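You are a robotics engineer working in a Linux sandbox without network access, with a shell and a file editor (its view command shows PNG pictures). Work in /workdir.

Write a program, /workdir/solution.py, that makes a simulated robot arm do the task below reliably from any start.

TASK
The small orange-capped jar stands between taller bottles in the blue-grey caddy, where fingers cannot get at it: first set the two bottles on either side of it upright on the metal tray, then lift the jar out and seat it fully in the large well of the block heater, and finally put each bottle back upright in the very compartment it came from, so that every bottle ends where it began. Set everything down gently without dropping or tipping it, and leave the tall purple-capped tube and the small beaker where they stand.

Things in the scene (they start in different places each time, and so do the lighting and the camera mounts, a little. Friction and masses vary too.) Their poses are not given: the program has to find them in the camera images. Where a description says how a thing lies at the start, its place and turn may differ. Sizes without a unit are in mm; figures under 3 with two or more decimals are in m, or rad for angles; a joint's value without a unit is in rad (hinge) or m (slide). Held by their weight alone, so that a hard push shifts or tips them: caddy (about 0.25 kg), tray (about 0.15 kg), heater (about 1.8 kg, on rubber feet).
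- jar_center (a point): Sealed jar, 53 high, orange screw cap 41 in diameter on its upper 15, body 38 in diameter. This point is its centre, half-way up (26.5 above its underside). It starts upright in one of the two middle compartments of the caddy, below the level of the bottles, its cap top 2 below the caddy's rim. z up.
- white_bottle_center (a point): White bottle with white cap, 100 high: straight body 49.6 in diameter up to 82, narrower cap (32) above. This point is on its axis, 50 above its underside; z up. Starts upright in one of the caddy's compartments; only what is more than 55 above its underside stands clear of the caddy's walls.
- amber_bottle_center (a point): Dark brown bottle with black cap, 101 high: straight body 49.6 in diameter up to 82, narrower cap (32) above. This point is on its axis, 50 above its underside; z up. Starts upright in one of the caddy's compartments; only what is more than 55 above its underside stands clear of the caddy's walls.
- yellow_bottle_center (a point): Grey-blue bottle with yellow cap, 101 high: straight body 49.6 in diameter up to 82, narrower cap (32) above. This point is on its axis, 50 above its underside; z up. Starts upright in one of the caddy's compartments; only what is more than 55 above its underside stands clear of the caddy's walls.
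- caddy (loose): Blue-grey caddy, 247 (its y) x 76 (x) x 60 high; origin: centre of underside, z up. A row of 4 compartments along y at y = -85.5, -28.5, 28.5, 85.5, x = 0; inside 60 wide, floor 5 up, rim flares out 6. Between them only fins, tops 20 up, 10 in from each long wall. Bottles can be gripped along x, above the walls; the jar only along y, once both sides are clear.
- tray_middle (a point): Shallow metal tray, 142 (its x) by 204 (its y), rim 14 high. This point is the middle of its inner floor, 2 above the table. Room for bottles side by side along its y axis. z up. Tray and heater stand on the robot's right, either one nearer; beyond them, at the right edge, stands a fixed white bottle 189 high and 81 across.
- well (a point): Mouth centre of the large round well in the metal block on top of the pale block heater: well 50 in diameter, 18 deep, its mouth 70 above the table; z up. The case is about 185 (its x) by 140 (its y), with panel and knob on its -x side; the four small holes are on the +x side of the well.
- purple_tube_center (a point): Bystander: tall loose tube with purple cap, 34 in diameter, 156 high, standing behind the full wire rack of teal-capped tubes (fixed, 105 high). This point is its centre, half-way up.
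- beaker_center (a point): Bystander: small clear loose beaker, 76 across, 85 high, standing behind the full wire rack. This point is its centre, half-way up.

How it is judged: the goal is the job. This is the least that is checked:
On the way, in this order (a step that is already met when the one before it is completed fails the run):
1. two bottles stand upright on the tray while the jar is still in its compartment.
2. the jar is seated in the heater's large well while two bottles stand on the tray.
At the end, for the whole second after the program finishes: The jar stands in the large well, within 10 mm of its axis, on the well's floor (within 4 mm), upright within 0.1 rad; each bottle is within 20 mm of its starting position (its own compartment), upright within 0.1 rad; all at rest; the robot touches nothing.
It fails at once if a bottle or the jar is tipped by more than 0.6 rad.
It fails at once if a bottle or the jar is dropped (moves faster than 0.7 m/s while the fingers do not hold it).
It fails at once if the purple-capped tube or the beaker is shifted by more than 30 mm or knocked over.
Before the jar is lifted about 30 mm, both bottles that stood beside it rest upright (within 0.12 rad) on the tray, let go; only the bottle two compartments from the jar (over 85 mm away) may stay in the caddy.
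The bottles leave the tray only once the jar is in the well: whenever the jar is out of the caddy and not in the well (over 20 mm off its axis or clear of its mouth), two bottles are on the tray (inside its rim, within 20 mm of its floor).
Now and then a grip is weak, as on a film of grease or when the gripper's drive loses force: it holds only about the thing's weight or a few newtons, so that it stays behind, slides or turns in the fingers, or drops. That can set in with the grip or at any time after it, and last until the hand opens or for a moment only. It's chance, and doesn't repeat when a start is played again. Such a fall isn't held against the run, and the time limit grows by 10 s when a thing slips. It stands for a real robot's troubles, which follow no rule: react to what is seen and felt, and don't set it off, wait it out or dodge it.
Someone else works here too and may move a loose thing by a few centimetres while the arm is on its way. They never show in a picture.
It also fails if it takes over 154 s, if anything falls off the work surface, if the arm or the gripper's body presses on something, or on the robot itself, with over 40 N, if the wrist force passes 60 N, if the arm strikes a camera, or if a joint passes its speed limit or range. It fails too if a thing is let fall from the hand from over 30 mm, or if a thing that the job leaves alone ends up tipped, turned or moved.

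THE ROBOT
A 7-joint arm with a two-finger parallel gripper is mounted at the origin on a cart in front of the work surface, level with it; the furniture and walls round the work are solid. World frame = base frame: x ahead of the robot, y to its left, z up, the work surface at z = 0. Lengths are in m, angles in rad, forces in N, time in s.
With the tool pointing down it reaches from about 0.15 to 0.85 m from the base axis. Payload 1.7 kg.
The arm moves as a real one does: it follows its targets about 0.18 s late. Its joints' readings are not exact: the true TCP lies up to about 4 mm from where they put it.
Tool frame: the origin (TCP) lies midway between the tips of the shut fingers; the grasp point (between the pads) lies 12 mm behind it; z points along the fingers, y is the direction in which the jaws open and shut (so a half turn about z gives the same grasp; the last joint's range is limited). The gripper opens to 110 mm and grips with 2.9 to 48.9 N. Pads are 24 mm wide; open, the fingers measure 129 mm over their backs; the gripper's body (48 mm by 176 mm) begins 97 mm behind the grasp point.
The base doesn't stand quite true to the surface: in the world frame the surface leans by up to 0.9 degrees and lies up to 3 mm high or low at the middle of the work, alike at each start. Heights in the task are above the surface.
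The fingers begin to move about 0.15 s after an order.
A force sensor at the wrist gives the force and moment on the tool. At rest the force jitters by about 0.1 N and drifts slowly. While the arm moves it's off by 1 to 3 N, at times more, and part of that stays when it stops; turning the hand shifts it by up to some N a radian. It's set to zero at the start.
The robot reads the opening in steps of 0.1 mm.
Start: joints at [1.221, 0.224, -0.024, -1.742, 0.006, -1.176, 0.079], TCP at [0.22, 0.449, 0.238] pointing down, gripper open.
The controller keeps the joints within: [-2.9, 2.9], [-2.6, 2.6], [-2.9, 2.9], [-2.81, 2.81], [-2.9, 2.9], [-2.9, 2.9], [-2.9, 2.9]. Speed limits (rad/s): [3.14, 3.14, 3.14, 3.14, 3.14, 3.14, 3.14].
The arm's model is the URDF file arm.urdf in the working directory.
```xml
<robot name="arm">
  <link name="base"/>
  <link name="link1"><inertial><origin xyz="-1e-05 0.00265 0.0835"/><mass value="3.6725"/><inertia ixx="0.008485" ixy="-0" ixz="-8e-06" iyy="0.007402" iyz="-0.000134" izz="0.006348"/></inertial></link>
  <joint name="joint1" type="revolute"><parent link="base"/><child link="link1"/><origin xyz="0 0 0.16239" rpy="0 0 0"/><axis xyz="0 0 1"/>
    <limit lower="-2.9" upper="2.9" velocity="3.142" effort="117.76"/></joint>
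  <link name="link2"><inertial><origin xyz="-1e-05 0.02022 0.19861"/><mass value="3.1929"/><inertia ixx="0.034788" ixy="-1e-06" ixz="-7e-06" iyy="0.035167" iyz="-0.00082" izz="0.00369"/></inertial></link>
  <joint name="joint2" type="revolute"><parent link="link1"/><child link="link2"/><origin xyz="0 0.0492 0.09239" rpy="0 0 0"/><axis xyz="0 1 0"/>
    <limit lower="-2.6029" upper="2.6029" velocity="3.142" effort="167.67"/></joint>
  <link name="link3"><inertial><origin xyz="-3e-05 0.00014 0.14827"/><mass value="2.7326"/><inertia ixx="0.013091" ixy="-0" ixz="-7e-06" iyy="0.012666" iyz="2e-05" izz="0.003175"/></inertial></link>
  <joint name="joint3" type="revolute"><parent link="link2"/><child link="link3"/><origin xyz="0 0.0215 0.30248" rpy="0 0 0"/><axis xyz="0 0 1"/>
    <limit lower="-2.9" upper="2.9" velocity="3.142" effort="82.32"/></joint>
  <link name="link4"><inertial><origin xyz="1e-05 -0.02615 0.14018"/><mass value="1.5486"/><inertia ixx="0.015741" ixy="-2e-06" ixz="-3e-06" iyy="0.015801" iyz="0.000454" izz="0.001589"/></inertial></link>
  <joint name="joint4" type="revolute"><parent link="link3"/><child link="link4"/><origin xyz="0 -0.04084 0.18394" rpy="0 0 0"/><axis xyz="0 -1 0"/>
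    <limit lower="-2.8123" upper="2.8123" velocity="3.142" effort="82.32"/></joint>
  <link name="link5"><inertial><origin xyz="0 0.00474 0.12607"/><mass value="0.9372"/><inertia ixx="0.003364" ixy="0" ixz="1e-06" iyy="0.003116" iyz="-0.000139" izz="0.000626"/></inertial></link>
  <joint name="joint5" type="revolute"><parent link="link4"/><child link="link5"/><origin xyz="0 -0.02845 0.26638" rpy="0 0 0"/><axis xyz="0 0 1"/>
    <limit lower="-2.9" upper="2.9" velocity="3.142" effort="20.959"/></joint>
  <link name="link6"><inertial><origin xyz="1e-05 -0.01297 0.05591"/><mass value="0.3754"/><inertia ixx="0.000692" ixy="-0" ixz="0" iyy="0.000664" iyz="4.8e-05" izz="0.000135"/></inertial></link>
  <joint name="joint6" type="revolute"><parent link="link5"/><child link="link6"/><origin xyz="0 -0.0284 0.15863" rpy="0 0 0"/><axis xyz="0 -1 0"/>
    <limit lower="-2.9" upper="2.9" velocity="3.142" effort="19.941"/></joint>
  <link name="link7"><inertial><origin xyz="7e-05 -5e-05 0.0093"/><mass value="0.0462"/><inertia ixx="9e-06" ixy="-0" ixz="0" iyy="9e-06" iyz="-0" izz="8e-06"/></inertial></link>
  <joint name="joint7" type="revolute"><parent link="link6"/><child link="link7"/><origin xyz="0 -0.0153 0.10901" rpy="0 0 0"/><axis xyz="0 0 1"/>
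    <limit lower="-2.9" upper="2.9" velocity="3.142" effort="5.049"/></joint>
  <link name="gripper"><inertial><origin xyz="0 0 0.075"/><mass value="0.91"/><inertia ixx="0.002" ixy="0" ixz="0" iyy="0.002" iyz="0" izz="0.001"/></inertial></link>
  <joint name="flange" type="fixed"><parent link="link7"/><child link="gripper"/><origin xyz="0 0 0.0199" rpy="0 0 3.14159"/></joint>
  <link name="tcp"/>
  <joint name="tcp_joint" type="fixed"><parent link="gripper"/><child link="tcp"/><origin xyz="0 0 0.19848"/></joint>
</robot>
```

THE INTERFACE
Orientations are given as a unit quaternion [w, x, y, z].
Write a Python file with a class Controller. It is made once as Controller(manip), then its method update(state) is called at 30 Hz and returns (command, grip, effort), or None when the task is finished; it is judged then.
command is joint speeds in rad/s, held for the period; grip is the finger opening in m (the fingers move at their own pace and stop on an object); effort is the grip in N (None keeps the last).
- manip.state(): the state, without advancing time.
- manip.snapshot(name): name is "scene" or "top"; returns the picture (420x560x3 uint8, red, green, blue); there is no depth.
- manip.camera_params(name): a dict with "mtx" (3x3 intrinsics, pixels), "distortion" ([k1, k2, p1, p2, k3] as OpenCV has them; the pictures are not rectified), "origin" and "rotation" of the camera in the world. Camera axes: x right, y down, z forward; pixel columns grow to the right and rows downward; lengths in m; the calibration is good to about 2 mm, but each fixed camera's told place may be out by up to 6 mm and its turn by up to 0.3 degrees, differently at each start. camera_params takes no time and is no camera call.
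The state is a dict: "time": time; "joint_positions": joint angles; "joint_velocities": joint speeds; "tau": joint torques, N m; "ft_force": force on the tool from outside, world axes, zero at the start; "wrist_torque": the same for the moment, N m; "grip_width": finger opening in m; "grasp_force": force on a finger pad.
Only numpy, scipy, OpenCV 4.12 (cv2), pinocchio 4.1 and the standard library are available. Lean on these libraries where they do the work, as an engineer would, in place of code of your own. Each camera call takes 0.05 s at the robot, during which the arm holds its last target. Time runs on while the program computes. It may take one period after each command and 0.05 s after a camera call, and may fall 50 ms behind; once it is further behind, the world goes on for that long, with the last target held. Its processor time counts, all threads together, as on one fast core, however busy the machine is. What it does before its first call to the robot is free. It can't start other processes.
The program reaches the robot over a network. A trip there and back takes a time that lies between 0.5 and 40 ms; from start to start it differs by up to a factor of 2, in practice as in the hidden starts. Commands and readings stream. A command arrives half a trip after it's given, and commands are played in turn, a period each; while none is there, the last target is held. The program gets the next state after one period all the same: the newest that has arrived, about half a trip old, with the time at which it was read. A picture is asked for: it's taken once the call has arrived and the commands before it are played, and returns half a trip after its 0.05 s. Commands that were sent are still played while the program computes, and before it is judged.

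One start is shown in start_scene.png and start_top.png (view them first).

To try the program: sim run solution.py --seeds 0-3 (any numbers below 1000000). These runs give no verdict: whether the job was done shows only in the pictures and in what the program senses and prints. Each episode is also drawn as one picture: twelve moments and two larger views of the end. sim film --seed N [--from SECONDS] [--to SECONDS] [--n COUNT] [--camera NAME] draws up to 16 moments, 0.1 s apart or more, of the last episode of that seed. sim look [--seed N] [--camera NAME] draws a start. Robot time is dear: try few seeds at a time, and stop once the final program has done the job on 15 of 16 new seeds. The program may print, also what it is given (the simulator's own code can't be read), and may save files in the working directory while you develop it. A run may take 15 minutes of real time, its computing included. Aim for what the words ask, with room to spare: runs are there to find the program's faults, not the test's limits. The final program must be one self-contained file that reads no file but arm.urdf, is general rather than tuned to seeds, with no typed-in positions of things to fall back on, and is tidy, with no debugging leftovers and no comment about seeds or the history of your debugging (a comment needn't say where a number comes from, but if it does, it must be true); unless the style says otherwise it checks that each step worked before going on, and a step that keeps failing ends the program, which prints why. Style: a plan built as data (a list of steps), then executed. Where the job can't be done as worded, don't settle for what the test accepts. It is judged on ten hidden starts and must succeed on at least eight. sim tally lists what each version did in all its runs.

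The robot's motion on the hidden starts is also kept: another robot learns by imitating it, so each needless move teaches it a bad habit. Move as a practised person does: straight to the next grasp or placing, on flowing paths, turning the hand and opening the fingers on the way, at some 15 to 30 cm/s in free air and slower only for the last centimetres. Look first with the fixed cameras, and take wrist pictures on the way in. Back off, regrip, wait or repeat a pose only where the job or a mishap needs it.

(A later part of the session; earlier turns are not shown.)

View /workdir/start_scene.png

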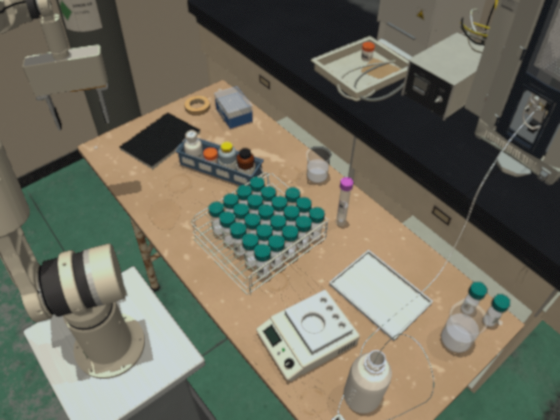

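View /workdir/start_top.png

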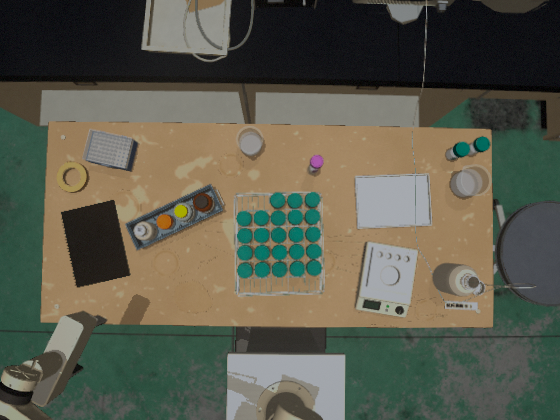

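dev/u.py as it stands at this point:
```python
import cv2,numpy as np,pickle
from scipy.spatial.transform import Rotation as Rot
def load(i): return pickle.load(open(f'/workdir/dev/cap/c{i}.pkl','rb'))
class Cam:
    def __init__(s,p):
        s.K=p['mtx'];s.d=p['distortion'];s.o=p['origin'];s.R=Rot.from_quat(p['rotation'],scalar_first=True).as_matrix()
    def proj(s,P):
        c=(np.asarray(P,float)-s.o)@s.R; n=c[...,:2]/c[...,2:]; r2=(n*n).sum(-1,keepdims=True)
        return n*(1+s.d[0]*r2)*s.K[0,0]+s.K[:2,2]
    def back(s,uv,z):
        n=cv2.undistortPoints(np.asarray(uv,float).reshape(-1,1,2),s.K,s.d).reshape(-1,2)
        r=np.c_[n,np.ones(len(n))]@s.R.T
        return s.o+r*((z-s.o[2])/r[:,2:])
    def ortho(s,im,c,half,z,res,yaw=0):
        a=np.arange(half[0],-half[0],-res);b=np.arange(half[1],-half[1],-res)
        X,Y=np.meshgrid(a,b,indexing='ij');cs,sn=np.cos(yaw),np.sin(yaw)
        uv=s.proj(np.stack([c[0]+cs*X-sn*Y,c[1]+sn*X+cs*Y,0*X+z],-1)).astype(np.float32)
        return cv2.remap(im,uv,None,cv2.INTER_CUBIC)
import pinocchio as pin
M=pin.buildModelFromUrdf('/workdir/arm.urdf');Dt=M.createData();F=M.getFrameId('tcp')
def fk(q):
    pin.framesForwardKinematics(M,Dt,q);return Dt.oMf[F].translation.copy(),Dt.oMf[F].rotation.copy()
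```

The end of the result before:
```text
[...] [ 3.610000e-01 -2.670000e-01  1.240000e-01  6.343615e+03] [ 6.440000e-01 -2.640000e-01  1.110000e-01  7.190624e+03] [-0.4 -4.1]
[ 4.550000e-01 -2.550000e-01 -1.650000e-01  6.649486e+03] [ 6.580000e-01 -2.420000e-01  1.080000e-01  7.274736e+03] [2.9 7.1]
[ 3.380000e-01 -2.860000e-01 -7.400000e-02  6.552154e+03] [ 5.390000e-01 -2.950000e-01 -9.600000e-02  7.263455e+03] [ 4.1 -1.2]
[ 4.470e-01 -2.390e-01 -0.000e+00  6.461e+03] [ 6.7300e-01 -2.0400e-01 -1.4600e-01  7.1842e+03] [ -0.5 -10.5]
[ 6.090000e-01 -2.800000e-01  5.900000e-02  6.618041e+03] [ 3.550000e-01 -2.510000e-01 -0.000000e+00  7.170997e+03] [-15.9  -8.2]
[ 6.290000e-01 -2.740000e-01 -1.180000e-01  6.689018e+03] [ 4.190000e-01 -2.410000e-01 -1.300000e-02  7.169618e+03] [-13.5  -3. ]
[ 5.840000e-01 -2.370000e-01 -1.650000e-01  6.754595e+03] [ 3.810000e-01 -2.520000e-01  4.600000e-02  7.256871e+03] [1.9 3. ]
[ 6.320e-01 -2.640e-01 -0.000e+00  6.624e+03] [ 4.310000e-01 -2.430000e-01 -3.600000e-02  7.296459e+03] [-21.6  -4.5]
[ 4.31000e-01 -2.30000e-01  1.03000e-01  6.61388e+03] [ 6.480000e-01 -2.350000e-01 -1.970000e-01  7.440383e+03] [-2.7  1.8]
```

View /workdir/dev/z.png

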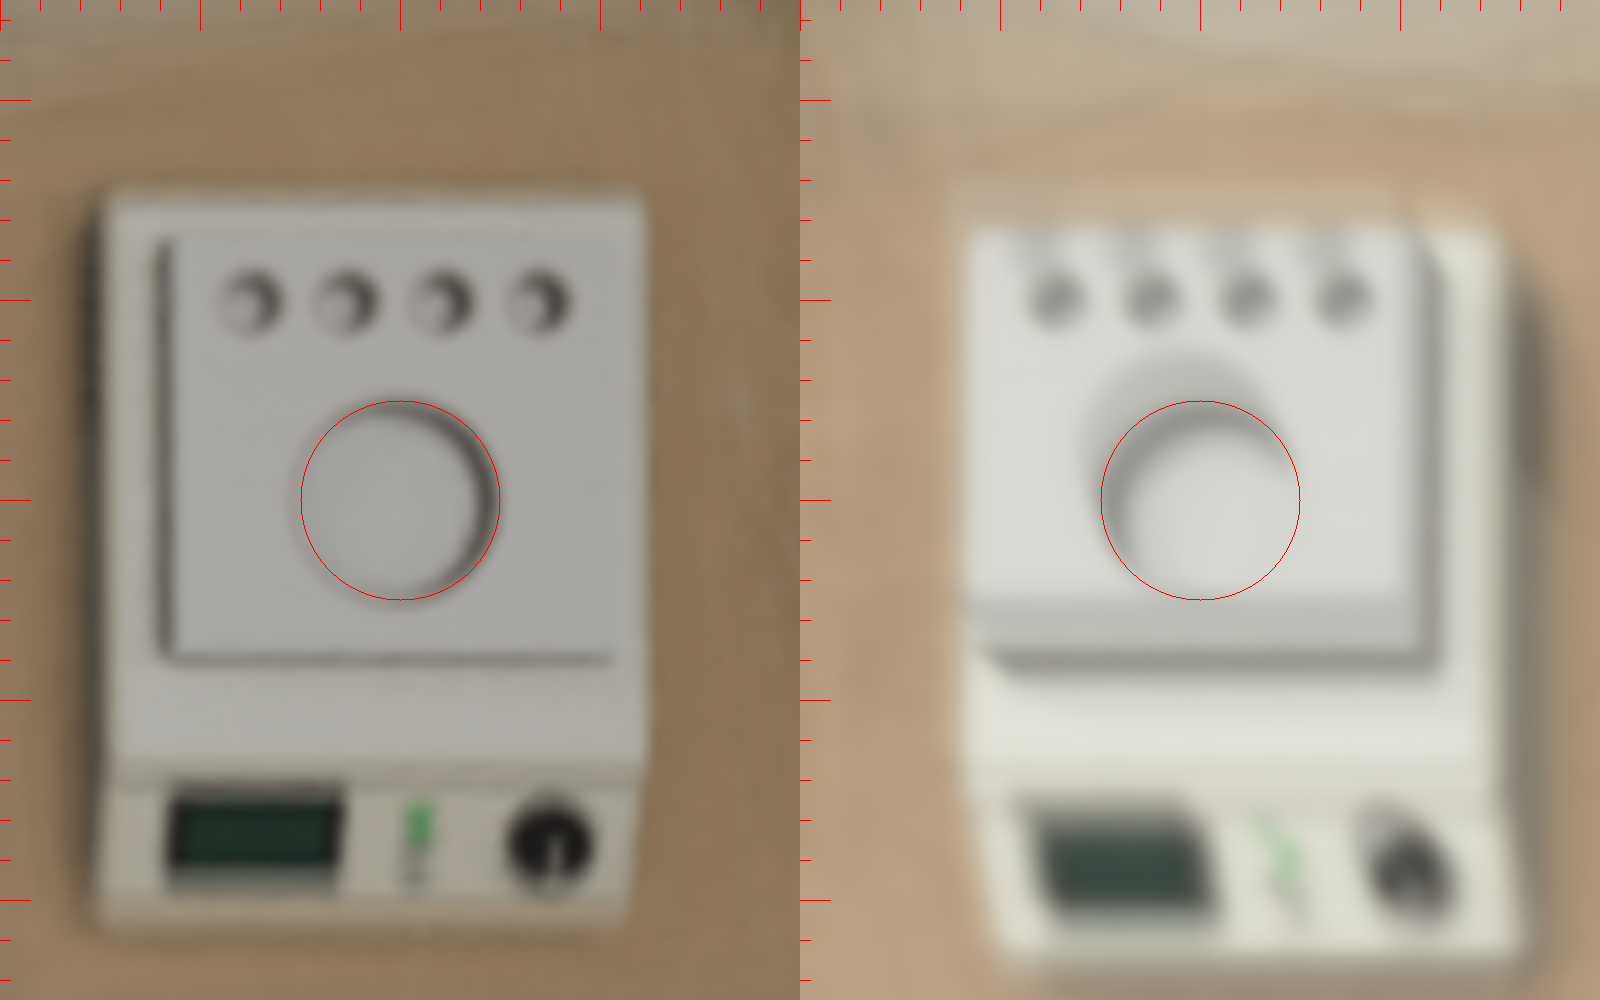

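```bash
cd /workdir/dev; cat > vis.py <<'E'
from collections import namedtuple
import cv2
import numpy as np
from numpy.lib.stride_tricks import sliding_window_view
from scipy.ndimage import map_coordinates
from scipy.spatial.transform import Rotation

LIGHT, BLUE = 0, 1
Solid = namedtuple("Solid", "corners channel sign")

def turn(yaw):
    c, s = np.cos(yaw), np.sin(yaw)
    return np.array([[c, -s, 0], [s, c, 0], [0, 0, 1]])

def disc(radius, z, x=0, y=0):
    a = np.linspace(0, 2 * np.pi, 24, endpoint=False)
    return np.c_[x + radius * np.cos(a), y + radius * np.sin(a), np.full(24, z)] / 1000

def plate(x0, x1, y0, y1, z):
    return np.array([[x0, y0, z], [x1, y0, z], [x1, y1, z], [x0, y1, z]]) / 1000

def solid(channel, sign, *faces):
    return Solid(np.vstack(faces), channel, sign)

def rounded(hx, hy, r, z):
    return np.vstack([disc(r, z, sx*(hx-r), sy*(hy-r)) for sx in (-1,1) for sy in (-1,1)])

SH = {
 'caddy': [solid(BLUE, 1, plate(-38, 38, -123.5, 123.5, 60))],
 'tray': [solid(BLUE, 1, plate(-71, 71, -102, 102, 14), plate(-71, 71, -102, 102, 0))],
 'heater': [solid(LIGHT, -1, disc(25, 70)),
            *[solid(LIGHT, -1, disc(8.5, 70, 50, y)) for y in (-36, -12, 12, 36)],
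            solid(LIGHT, 1, plate(-38, 66, -55, 55, 70)),
            solid(LIGHT, 1, plate(-66, 76, -69, 69, 56), plate(-108,-108,-69,69,25)),
            solid(LIGHT, -1, plate(-74, -74, 12, 58, 50), plate(-97, -97, 12, 58, 33)),
            solid(LIGHT, -1, disc(11, 48, -88, -42))],
 'jar': [solid(BLUE, -1, disc(20.5, 53), disc(20.5, 38))],
 'yellow': [solid(BLUE, -1, disc(16, 101), disc(16, 88)), solid(LIGHT, 1, disc(24.8, 82))],
 'amber': [solid(BLUE, 1, disc(16, 101), disc(16, 88)), solid(BLUE, -1, disc(24.8, 82), disc(24.8,70))],
 'white': [solid(LIGHT, 1, disc(16, 100)), solid(LIGHT, 1, disc(24.8, 82))],
 'hand': [solid(LIGHT, 1, rounded(88, 24, 8, 197)), solid(LIGHT, 0, rounded(88, 24, 8, 197), rounded(88, 24, 8, 115))],
}

class Camera:
    def __init__(self, params):
        self.mtx, self.distortion = params["mtx"], params["distortion"]
        self.origin = np.array(params["origin"], float)
        self.rotation = Rotation.from_quat(params["rotation"], scalar_first=True).as_matrix()

    def project(self, points):
        local = (np.reshape(points, (-1, 3)) - self.origin) @ self.rotation
        flat = local[:, :2] / local[:, 2:]
        r2 = (flat * flat).sum(1, keepdims=True)
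        k1, k2, _, _, k3 = self.distortion
        return flat * (1 + r2 * (k1 + r2 * (k2 + r2 * k3))) * self.mtx[[0, 1], [0, 1]] + self.mtx[:2, 2]

    def at_height(self, pixels, z):
        flat = cv2.undistortPoints(np.reshape(pixels, (-1, 1, 2)).astype(float), self.mtx, self.distortion)[:, 0]
        rays = np.c_[flat, np.ones(len(flat))] @ self.rotation.T
        return self.origin + rays * (z - self.origin[2]) / rays[:, 2:]

def place(points, pose):
    return points @ turn(pose[3]).T + pose[:3]

class Picture:
    def __init__(self, camera, image, bench=None):
        self.camera = camera
        if bench is None:
            grid = np.mgrid[0.3:0.75:0.02, -0.4:0.55:0.02, 0:1].reshape(3, -1).T
            u, v = np.clip(camera.project(grid), 0, [559, 419]).astype(int).T
            bench = np.median(image[v, u], axis=0)
        self.bench=bench
        self.rgb = cv2.multiply(image, tuple(1 / bench) + (0,), dtype=cv2.CV_32F)
        self.channels = [cv2.transform(self.rgb, np.array([w])) for w in ([.4, .4, .2], [-1., 0, 1])]
        self.hidden = np.zeros(image.shape[:2], np.uint8)

    def outline(self, shape, pose, step=2.0):
        rows = []
        for k,(corners, channel, sign) in enumerate(shape):
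            pixels = self.camera.project(place(corners, pose))
            ring = cv2.convexHull(pixels.astype(np.float32), returnPoints=False)[:, 0]
            ring = np.r_[ring, ring[0]]
            sides = np.diff(pixels[ring], axis=0)
            lengths = np.linalg.norm(sides, axis=1)
            run = np.r_[0, np.cumsum(lengths)]
            at = np.arange(step / 2, run[-1], step)
            side = np.searchsorted(run, at) - 1
            points = np.column_stack([np.interp(at, run, c) for c in corners[ring].T])
            inward = sides[side][:, ::-1] * [-1, 1] / lengths[side, None]
            rows.append(np.column_stack([points, inward, np.tile([channel, sign, k], (len(at), 1))]))
        rows = np.vstack(rows)
        return rows[:, :3], rows[:, 3:5], rows[:, 5].astype(int), rows[:, 6], rows[:,7]

    def visible(self, pixels):
        u, v = np.round(pixels).astype(int).T
        h, w = self.hidden.shape
        inside = (u > 3) & (u < w - 4) & (v > 3) & (v < h - 4)
        return inside & (self.hidden[np.clip(v, 0, h - 1), np.clip(u, 0, w - 1)] == 0)

    def slopes(self, pixels, inward, channel, sign):
        """Signed contrast across the outline at pixels[i, ...]."""
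        out = np.zeros(pixels.shape[:2], np.float32)
        for c, image in enumerate(self.channels):
            rows = channel == c
            if rows.any():
                reach = 0.75 * inward[rows, None]
                ahead, behind = (cv2.remap(image, (pixels[rows] + s * reach).astype(np.float32), None, cv2.INTER_LINEAR, borderMode=cv2.BORDER_REPLICATE) for s in (1, -1))
                out[rows] = ahead - behind
        return np.where(sign[:, None] == 0, np.abs(out), out * sign[:, None])

    def search(self, shape, pose, reach, turns=(0,)):
        best = (-1, pose)
        step = 0.003
        n=int(reach/step)
        grid = np.mgrid[-n:n + 1, -n:n + 1].reshape(2, -1).T * step
        grid = grid[np.linalg.norm(grid, axis=1) <= reach]
        for yaw in turns:
            trial = pose + [0, 0, 0, yaw]
            points, inward, channel, sign,_ = self.outline(shape, trial, 4.0)
            world = place(points, trial)
            pixels = self.camera.project(world)
            jac = np.stack([self.camera.project(world + d) - pixels for d in np.eye(3)[:2] * 0.01], 1) / 0.01
            moved = pixels[:, None] + grid @ jac
            score = np.tanh(self.slopes(moved, inward, channel, sign) / 0.15).mean(0)
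            k = score.argmax()
            if score[k] > best[0]:
                best = (score[k], trial + [*grid[k], 0, 0])
        return best

    def edges(self, shape, pose, reach):
        points, inward, channel, sign, k = self.outline(shape, pose)
        pixels = self.camera.project(place(points, pose))
        offsets = np.arange(-reach, reach + 0.1, 0.25)
        slope = self.slopes(pixels[:, None] + offsets[:, None] * inward[:, None], inward, channel, sign)
        slope = cv2.GaussianBlur(slope, (5, 1), 1.2)
        peak = slope.argmax(1)
        strength = slope.max(1)
        seen = self.visible(pixels)
        found = seen & (strength > 0.05) & (peak > 0) & (peak < len(offsets) - 1)
        return points, inward, pixels + offsets[peak, None] * inward, np.where(found, np.tanh(strength / 0.15), 0), seen, k

    def fit(self, shape, pose, free=(0, 1, 3)):
        pose = np.array(pose, float)
        free = list(free)
        for reach in (3, 2, 1.5):
            points, inward, found, weight, seen,_ = self.edges(shape, pose, reach)
            def miss(p):
                return ((self.camera.project(place(points, p)) - found) * inward).sum(1)
            jac = np.column_stack([(miss(pose + d) - miss(pose)) / 1e-4 for d in np.eye(4)[free] * 1e-4])
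            error = miss(pose)
            move = np.zeros(len(free))
            for _ in range(5):
                w = weight / (1 + ((error + jac @ move) / (reach / 3)) ** 2)
                info = jac.T @ (jac * w[:, None]) + np.eye(len(free))
                move = -np.linalg.solve(info, jac.T @ (w * error))
            pose[free] += move
        support = (weight * (np.abs(miss(pose)) < 0.8)).sum()
        return pose, support / max(seen.sum(), 1), seen.mean()

def draw(pic, items, box=None, s=6):
    im=np.clip(pic.rgb*pic.bench,0,255).astype(np.uint8)
    px=[pic.camera.project(place(pic.outline(sh,p)[0],p)) for sh,p in items]
    a=np.vstack(px); c=((a.min(0)+a.max(0))/2).astype(int); h=np.array(box)//2
    o=cv2.warpAffine(im,np.array([[s,0,-(c[0]-h[0])*s],[0,s,-(c[1]-h[1])*s]],float),(int(2*h[0]*s),int(2*h[1]*s)),flags=cv2.INTER_CUBIC)
    for q in a: cv2.circle(o,tuple(np.round((q-c+h)*s).astype(int)),1,(255,0,255),-1)
    return o[...,::-1]
def montage(ims,n,f='z.png'):
    ims=list(ims)+[0*ims[0]]*(-len(ims)%n)
    cv2.imwrite(f,np.vstack([np.hstack(ims[i:i+n]) for i in range(0,len(ims),n)]))
E
cat > t4.py <<'E'
from vis import *; from u import load,fk; import pickle,time
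P=pickle.load(open('wells.pkl','rb'));ims=[];RES=[]
for i in range(24):
    d=load(i);r={}
    pics={c:Picture(Camera(d[c+'_p']),d[c][0]) for c in ('top','scene')}
    top=pics['top']
    p,R=fk(d['state']['joint_positions'])
    g={'heater':np.r_[P[i][0],0,P[i][2][2]],'tray':np.r_[P[i][3][:2],0,P[i][3][2]],'hand':np.r_[p,np.arctan2(R[1,1],R[0,1])]}
    m=cv2.blur(((top.rgb[...,0]>.6)&(top.rgb[...,2]<.3*top.rgb[...,0])&(top.rgb[...,1]<.75*top.rgb[...,0])).astype(np.float32),(13,13));m[:115]=0
    v,u=np.unravel_index(m.argmax(),m.shape);j=top.camera.at_height([u,v],.058)[0]
    t=time.time()
    g['caddy']=top.search(SH['caddy'],np.r_[j[:2],0,0],.045,np.arange(-.7,.71,.05))[1];dt=time.time()-t
    s=''
    for n in ('heater','tray','caddy','hand'):
        for c,pic in pics.items():
            q=pic.search(SH[n],g[n],.024)[1]
            q,sup,seen=pic.fit(SH[n],q,(0,1) if n=='hand' else (0,1,3));r[n,c]=q
            s+=' %.2f'%sup
            if i in (0,1,21,23): ims.append(draw(pic,[(SH[n],q)],(120,120),4))
        s+=' '+str(((r[n,'scene']-r[n,'top'])[:2]*1e3).round(1))
    r['fk']=g['hand']
    print(i,s,'%.3f'%dt);RES.append(r)
pickle.dump(RES,open('res.pkl','wb'))
montage(ims[:16]+ims[16:24],4)
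E
python3 t4.py
```

View /workdir/dev/z.png

```text
0  0.50 0.48 [-7.1 -3.3] 0.98 0.77 [-2.1  2.7] 0.93 0.38 [-3.9  2.8] 0.47 0.42 [-2.2 11.7] 0.044
1  0.50 0.40 [ 5.6 -8.8] 0.97 0.83 [ 7.4 -5.9] 0.98 0.38 [ 6.8 -7.1] 0.58 0.40 [ 4.3 -4. ] 0.039
2  0.62 0.40 [-9.3  1.4] 0.99 0.82 [-5.3  7.7] 0.93 0.38 [-10.6  -6.8] 0.66 0.56 [-6.4  6. ] 0.041
3  0.56 0.45 [-2.2  2.9] 0.97 0.84 [1.9 7.5] 0.99 0.35 [-4.1  0.7] 0.49 0.28 [-3.6 -0.2] 0.042
4  0.44 0.39 [-1.3 -5.9] 0.98 0.89 [6.3 1.1] 0.99 0.59 [-3.5 -1.8] 0.66 0.48 [-4.8  2.8] 0.039
5  0.48 0.39 [ 0.3 -5.7] 0.98 0.89 [6.9 2.1] 0.97 0.54 [-2.9 -1.8] 0.56 0.46 [-2.6 -1.9] 0.038
6  0.55 0.47 [2.1 4.3] 0.89 0.86 [4.2 8.3] 0.98 0.22 [  8. -18.] 0.65 0.51 [ 2.3 10.4] 0.040
7  0.56 0.44 [-8.3 -3. ] 0.98 0.88 [-4.8  2.8] 0.99 0.69 [-6.2 -2.9] 0.63 0.33 [-1.4  4. ] 0.039
8  0.58 0.46 [-7.6  1.4] 0.97 0.88 [-7.1  4.7] 0.92 0.50 [-10.    3.6] 0.62 0.48 [-9.6 10.8] 0.040
9  0.48 0.40 [ 5.3 -2.9] 0.97 0.94 [11.9  4.2] 0.98 0.50 [ 4.4 -2.9] 0.60 0.45 [ 4.7 -1.7] 0.043
10  0.53 0.46 [ 4.1 -0.9] 0.98 0.87 [5.1 3.1] 0.98 0.36 [4.2 4.7] 0.52 0.44 [ 3.  12.4] 0.042
11  0.67 0.50 [-2.4 -3.9] 0.97 0.71 [1.3 0.8] 0.99 0.63 [-1.4 -2.8] 0.64 0.61 [-1.6 -3.3] 0.041
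12  0.49 0.32 [ -0.7 -10.4] 0.98 0.88 [ 5.8 -4.6] 0.98 0.58 [ -2.5 -10.6] 0.62 0.47 [ -2.5 -11.8] 0.040
13  0.56 0.51 [-5.2 -3.9] 0.93 0.84 [-2.5  1.1] 0.98 0.27 [-6.  -2.5] 0.46 0.34 [-4.1  0.6] 0.043
14  0.59 0.46 [-0.2 -2.2] 0.98 0.85 [2.5 2.9] 0.94 0.26 [2.3 1.3] 0.55 0.44 [0.9 5.1] 0.040
15  0.53 0.40 [-3.4 -8.3] 0.97 0.82 [ 3.7 -3.1] 0.98 0.70 [ 1.3 -7.4] 0.56 0.40 [ 1.5 -0.9] 0.040
16  0.61 0.42 [2.9 4.9] 0.98 0.67 [ 7.9 11.7] 0.99 0.53 [4.9 5.4] 0.56 0.31 [6.5 8.3] 0.040
17  0.54 0.36 [ 4.  -3.3] 0.99 0.85 [9.8 3.1] 0.98 0.72 [ 3.1 -0.9] 0.62 0.51 [2.8 3.7] 0.039
18  0.46 0.41 [ -2.5 -11.4] 0.99 0.82 [ 4.  -6.5] 0.98 0.33 [ 3.3 19. ] 0.50 0.30 [ 0.3 -2.1] 0.038
19  0.53 0.49 [-13.7  -9.8] 0.96 0.86 [-11.1  -5.1] 0.96 0.46 [-13.8  16.1] 0.56 0.35 [-10.9  -6.9] 0.041
20  0.58 0.47 [ 0.7 -3.3] 0.96 0.79 [1.5 0.9] 0.97 0.66 [-2.1 -0.8] 0.59 0.41 [-0.6  9.5] 0.040
21  0.57 0.41 [ 1.3 -0.4] 0.89 0.79 [4.5 6.9] 0.98 0.48 [4.8 4. ] 0.56 0.44 [5.3 5.4] 0.039
22  0.57 0.48 [-8.1 -0.7] 0.98 0.86 [-3.3  3.8] 0.87 0.45 [-8.  -6.6] 0.61 0.48 [-3.6 -0.9] 0.038
23  0.67 0.52 [-3.6 -1.2] 0.98 0.77 [1.7 6.5] 0.99 0.62 [-1.   7.4] 0.60 0.62 [-3.9  6.5] 0.039
```

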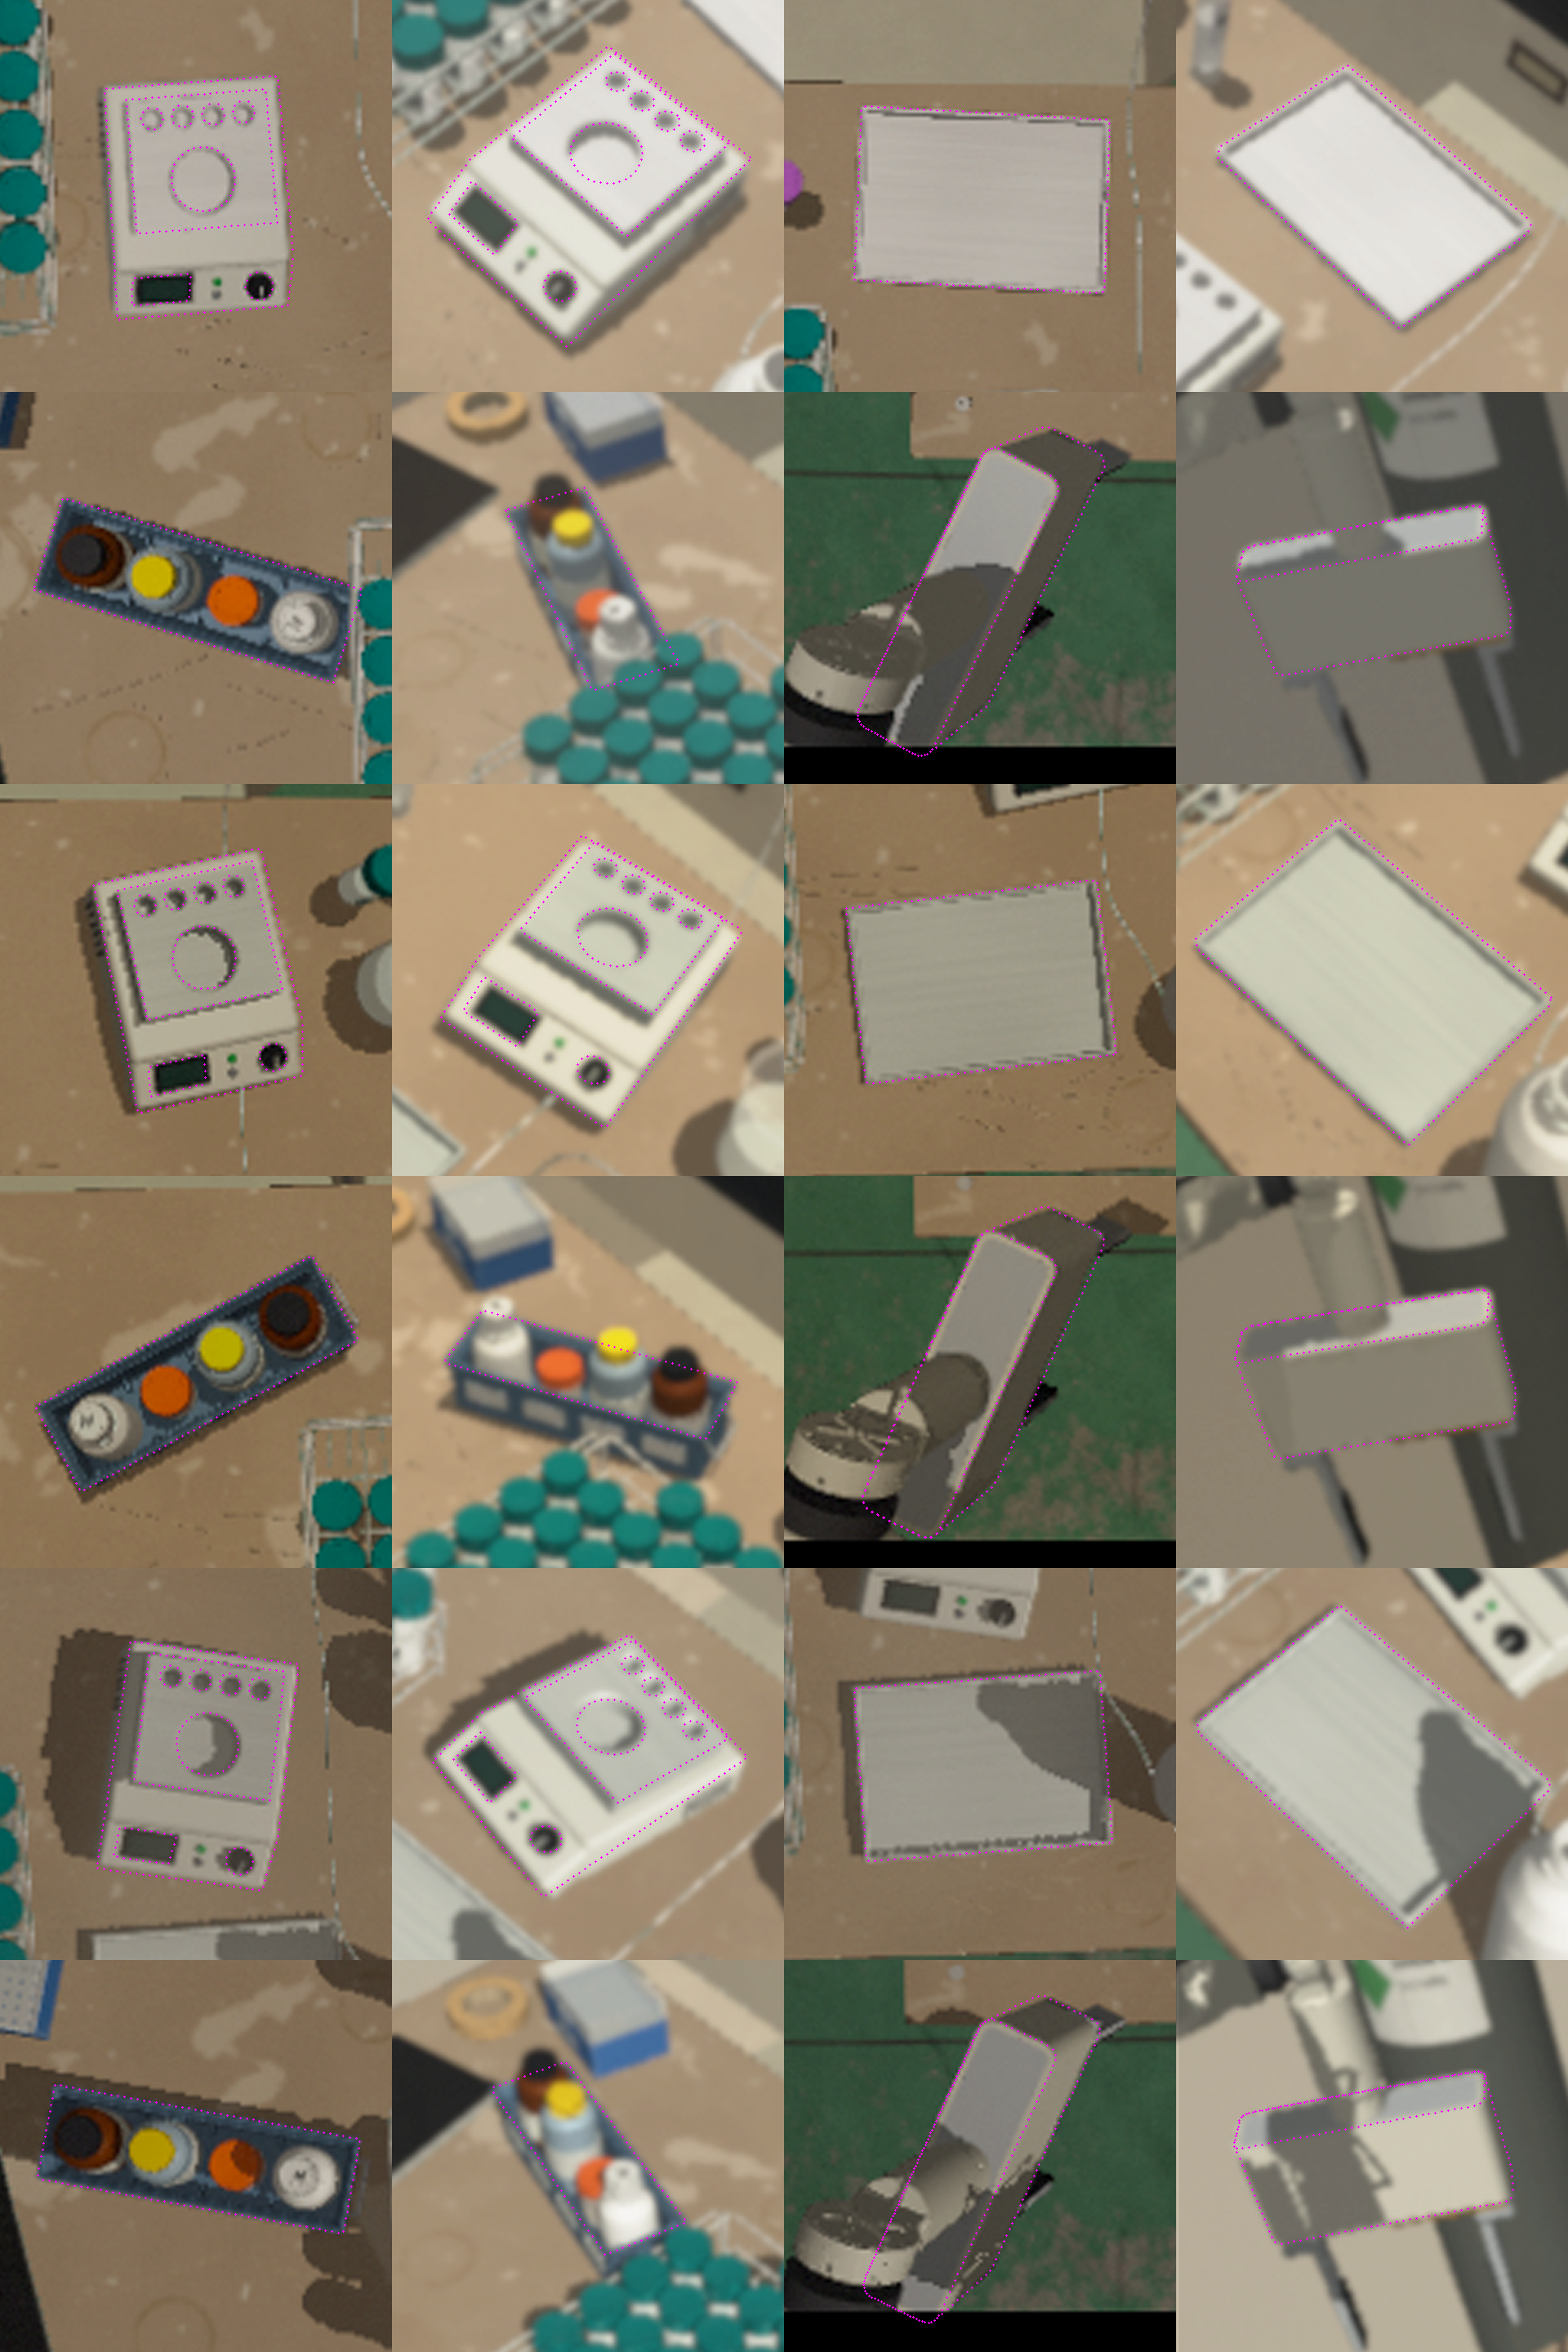

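```bash
cd /workdir/dev; cat > t5.py <<'E'
from vis import *; from u import load,fk; import pickle
RES=pickle.load(open('res.pkl','rb'));A=[];ims=[]
np.set_printoptions(precision=1,suppress=True,linewidth=200)
def rack(pic):
    r=pic.rgb; m=((r[...,1]>1.6*r[...,0])&(r[...,2]>1.6*r[...,0])&(r[...,1]>.4))
    v,u=np.nonzero(m);p=pic.camera.at_height(np.c_[u,v],.105)
    k=(abs(p[:,0]-.45)<.16)&(abs(p[:,1]-.03)<.14);return p[k,:2].mean(0)
for i,r in enumerate(RES):
    d=load(i);pics={c:Picture(Camera(d[c+'_p']),d[c][0]) for c in ('top','scene')};top=pics['top']
    A.append(np.r_[rack(top),(r['hand','top']-r['fk'])[:2],rack(pics['scene']),(r['hand','scene']-r['fk'])[:2]]*1e3)
    c=r['caddy','top'];s='';it=[]
    for n in ('jar','yellow','amber','white'):
        f=[]
        for y in (-.0855,-.0285,.0285,.0855):
            g=np.r_[place(np.array([0,y,.005]),c),0]
            sc,q=top.search(SH[n],g,.0061);q,sup,_=top.fit(SH[n],q,(0,1));f.append((sup,y,(q-g)[:3]@turn(c[3]),q))
        f.sort(key=lambda a:-a[0]);s+=' %s %.2f/%.2f %5.1f %s'%(n[0],f[0][0],f[1][0],f[0][1]*1e3,f[0][2][:2]*1e3);it.append((SH[n],f[0][3]))
    print(s);ims.append(draw(top,it,(100,70),5))
A=np.array(A);print(A.mean(0),A.std(0));print((A[:,:2]-A[:,2:4]).std(0),(A[:,4:6]-A[:,6:8]).std(0))
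montage(ims[:16],4)
for n in ('heater','tray','caddy','hand'):
    X=np.array([np.r_[r[n,'top'][:2],(r[n,'scene']-r[n,'top'])[:2]*1e3] for r in RES]);print(n,np.median(X,0),X.mean(0))
E
python3 t5.py
```

View /workdir/dev/z.png

```text
 j 1.00/0.38 -28.5 [-0.   0.3] y 0.85/0.51  28.5 [-0.3  0.1] a 0.89/0.33  85.5 [ 0.1 -1.4] w 0.56/0.38  28.5 [-0.6  0.7]
 j 0.73/0.35  28.5 [-0.3 -0.8] y 0.80/0.43 -28.5 [ 0.2 -0. ] a 0.99/0.36 -85.5 [-0.2  0.3] w 0.58/0.51 -28.5 [ 1.1 -0.4]
 j 0.88/0.44 -28.5 [ 0.6 -0.4] y 0.87/0.45  85.5 [-0.3 -0.6] a 0.97/0.31 -85.5 [-0.1 -1.1] w 0.63/0.47  85.5 [-0.3 -0.2]
 j 0.73/0.45  28.5 [ 0.1 -0.5] y 0.73/0.43 -28.5 [0.4 0.9] a 0.94/0.49  85.5 [-0.1 -0.7] w 0.58/0.49 -28.5 [0.8 1.9]
 j 0.73/0.46  28.5 [ 0.2 -1.3] y 0.84/0.39 -85.5 [-0.4  0.7] a 0.87/0.46  85.5 [ 0.1 -1.5] w 0.54/0.53 -28.5 [-0.6  1.4]
 j 0.96/0.42 -28.5 [ 0.2 -0.7] y 0.93/0.39  85.5 [-0.5 -0.4] a 0.91/0.49  28.5 [-0.  -0.5] w 0.57/0.56 -85.5 [-3.3  0.4]
 j 0.92/0.46 -28.5 [ 0.1 -0.3] y 0.77/0.49 -85.5 [-0.1  1.1] a 0.85/0.36  85.5 [-0.1 -0.4] w 0.49/0.48  28.5 [-0.2 -0.4]
 j 0.92/0.35  28.5 [ 0.4 -0.7] y 0.66/0.45 -28.5 [-0.9  0.2] a 1.00/0.43 -85.5 [-0.5  0.1] w 0.50/0.49 -28.5 [-0.8  2.1]
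 j 0.84/0.41 -28.5 [ 0.5 -0.4] y 0.82/0.45 -85.5 [-0.2  0.4] a 0.93/0.40  85.5 [-0.  -0.9] w 0.52/0.47 -85.5 [0.  1.3]
 j 0.85/0.45  28.5 [ 0.3 -0.9] y 0.81/0.38 -28.5 [-0.6  0.5] a 0.90/0.44  85.5 [-0.  -0.2] w 0.56/0.50 -28.5 [-1.7  0.8]
 j 0.92/0.35  28.5 [ 0.3 -0.3] y 0.66/0.46 -85.5 [-0.8  0.8] a 0.91/0.39 -28.5 [ 0.1 -0.4] w 0.47/0.43 -85.5 [-1.7  3.2]
 j 0.62/0.36  28.5 [ 0.1 -1.6] y 0.90/0.42  85.5 [-0.3 -0.6] a 0.98/0.28 -28.5 [-0.1 -0.6] w 0.69/0.39  85.5 [-0.3 -0.2]
 j 0.68/0.44 -28.5 [ 0.6 -0.9] y 0.68/0.36  28.5 [-0.1  0.2] a 0.95/0.63  85.5 [-0.4 -0.8] w 0.49/0.42  28.5 [-1.   1.9]
 j 0.81/0.39 -28.5 [ 0.  -0.3] y 0.67/0.53 -85.5 [-0.1  1.1] a 0.94/0.38  85.5 [-0.2 -1. ] w 0.52/0.52  28.5 [-0.5 -1.5]
 j 0.88/0.38  28.5 [-0.2 -0.5] y 0.91/0.42  85.5 [0.  0.2] a 0.99/0.32 -28.5 [-0.1  0.2] w 0.59/0.41  85.5 [0.1 1.1]
 j 0.81/0.41  28.5 [ 0.2 -0.9] y 0.72/0.39 -85.5 [0.5 0.4] a 0.94/0.35 -28.5 [-0.1 -0.3] w 0.48/0.48  85.5 [ 1.4 -1.9]
 j 0.80/0.48 -28.5 [0.2 0.1] y 0.94/0.46  28.5 [-0.2  0.6] a 0.86/0.36  85.5 [-0.4 -0.7] w 0.68/0.47  28.5 [-0.1  1.2]
 j 0.73/0.35 -28.5 [ 0.5 -1.2] y 0.74/0.47 -85.5 [0.1 0.8] a 0.91/0.42  28.5 [-0.1 -1.2] w 0.52/0.48 -85.5 [1.2 2.2]
 j 0.65/0.44  28.5 [ 0.1 -1.3] y 0.77/0.49 -28.5 [-0.4  0.6] a 0.97/0.37  85.5 [-0.2 -1.4] w 0.59/0.56 -28.5 [-0.3  1.8]
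 j 0.81/0.36  28.5 [ 0.4 -1.2] y 0.70/0.46 -85.5 [-0.1  1.3] a 0.91/0.36 -28.5 [-0.2 -0.2] w 0.49/0.49 -85.5 [-0.6  3.8]
 j 0.80/0.44 -28.5 [ 0.4 -0.2] y 0.77/0.44  28.5 [-0.1  0.9] a 0.88/0.32  85.5 [-0.  -0.1] w 0.62/0.53  28.5 [0.2 2.1]
 j 1.00/0.46 -28.5 [ 0.4 -0.4] y 0.74/0.52  28.5 [-0.2  1.4] a 0.92/0.29  85.5 [ 0. -0.] w 0.64/0.53 -85.5 [ 0.2 -3. ]
 j 0.80/0.44  28.5 [ 0.2 -1.5] y 0.84/0.46 -85.5 [-0.3 -0.4] a 0.98/0.29 -28.5 [-0.2 -0.9] w 0.51/0.49 -85.5 [-1.  -0.3]
 j 0.80/0.33 -28.5 [ 0.2 -1.1] y 0.87/0.67  85.5 [-0.2 -0.4] a 0.97/0.40  28.5 [-0.1 -1.3] w 0.67/0.53  85.5 [-0.6  0.2]
[461.2  22.7  -1.3   1.8 451.9  10.1  -2.4   4.5] [3.4 3.6 3.2 3.1 3.9 3.7 3.5 6.5]
[1.5 1.3] [1.5 3.7]
heater [ 0.5 -0.2 -1.7 -3.1] [ 0.5 -0.2 -2.  -3.1]
tray [ 0.5 -0.3  3.1  2.9] [ 0.5 -0.3  2.1  2.4]
caddy [ 0.5  0.3 -1.8 -1.3] [ 0.5  0.3 -1.4 -0.3]
hand [ 0.2  0.5 -1.5  3.3] [ 0.2  0.5 -1.1  2.7]
```

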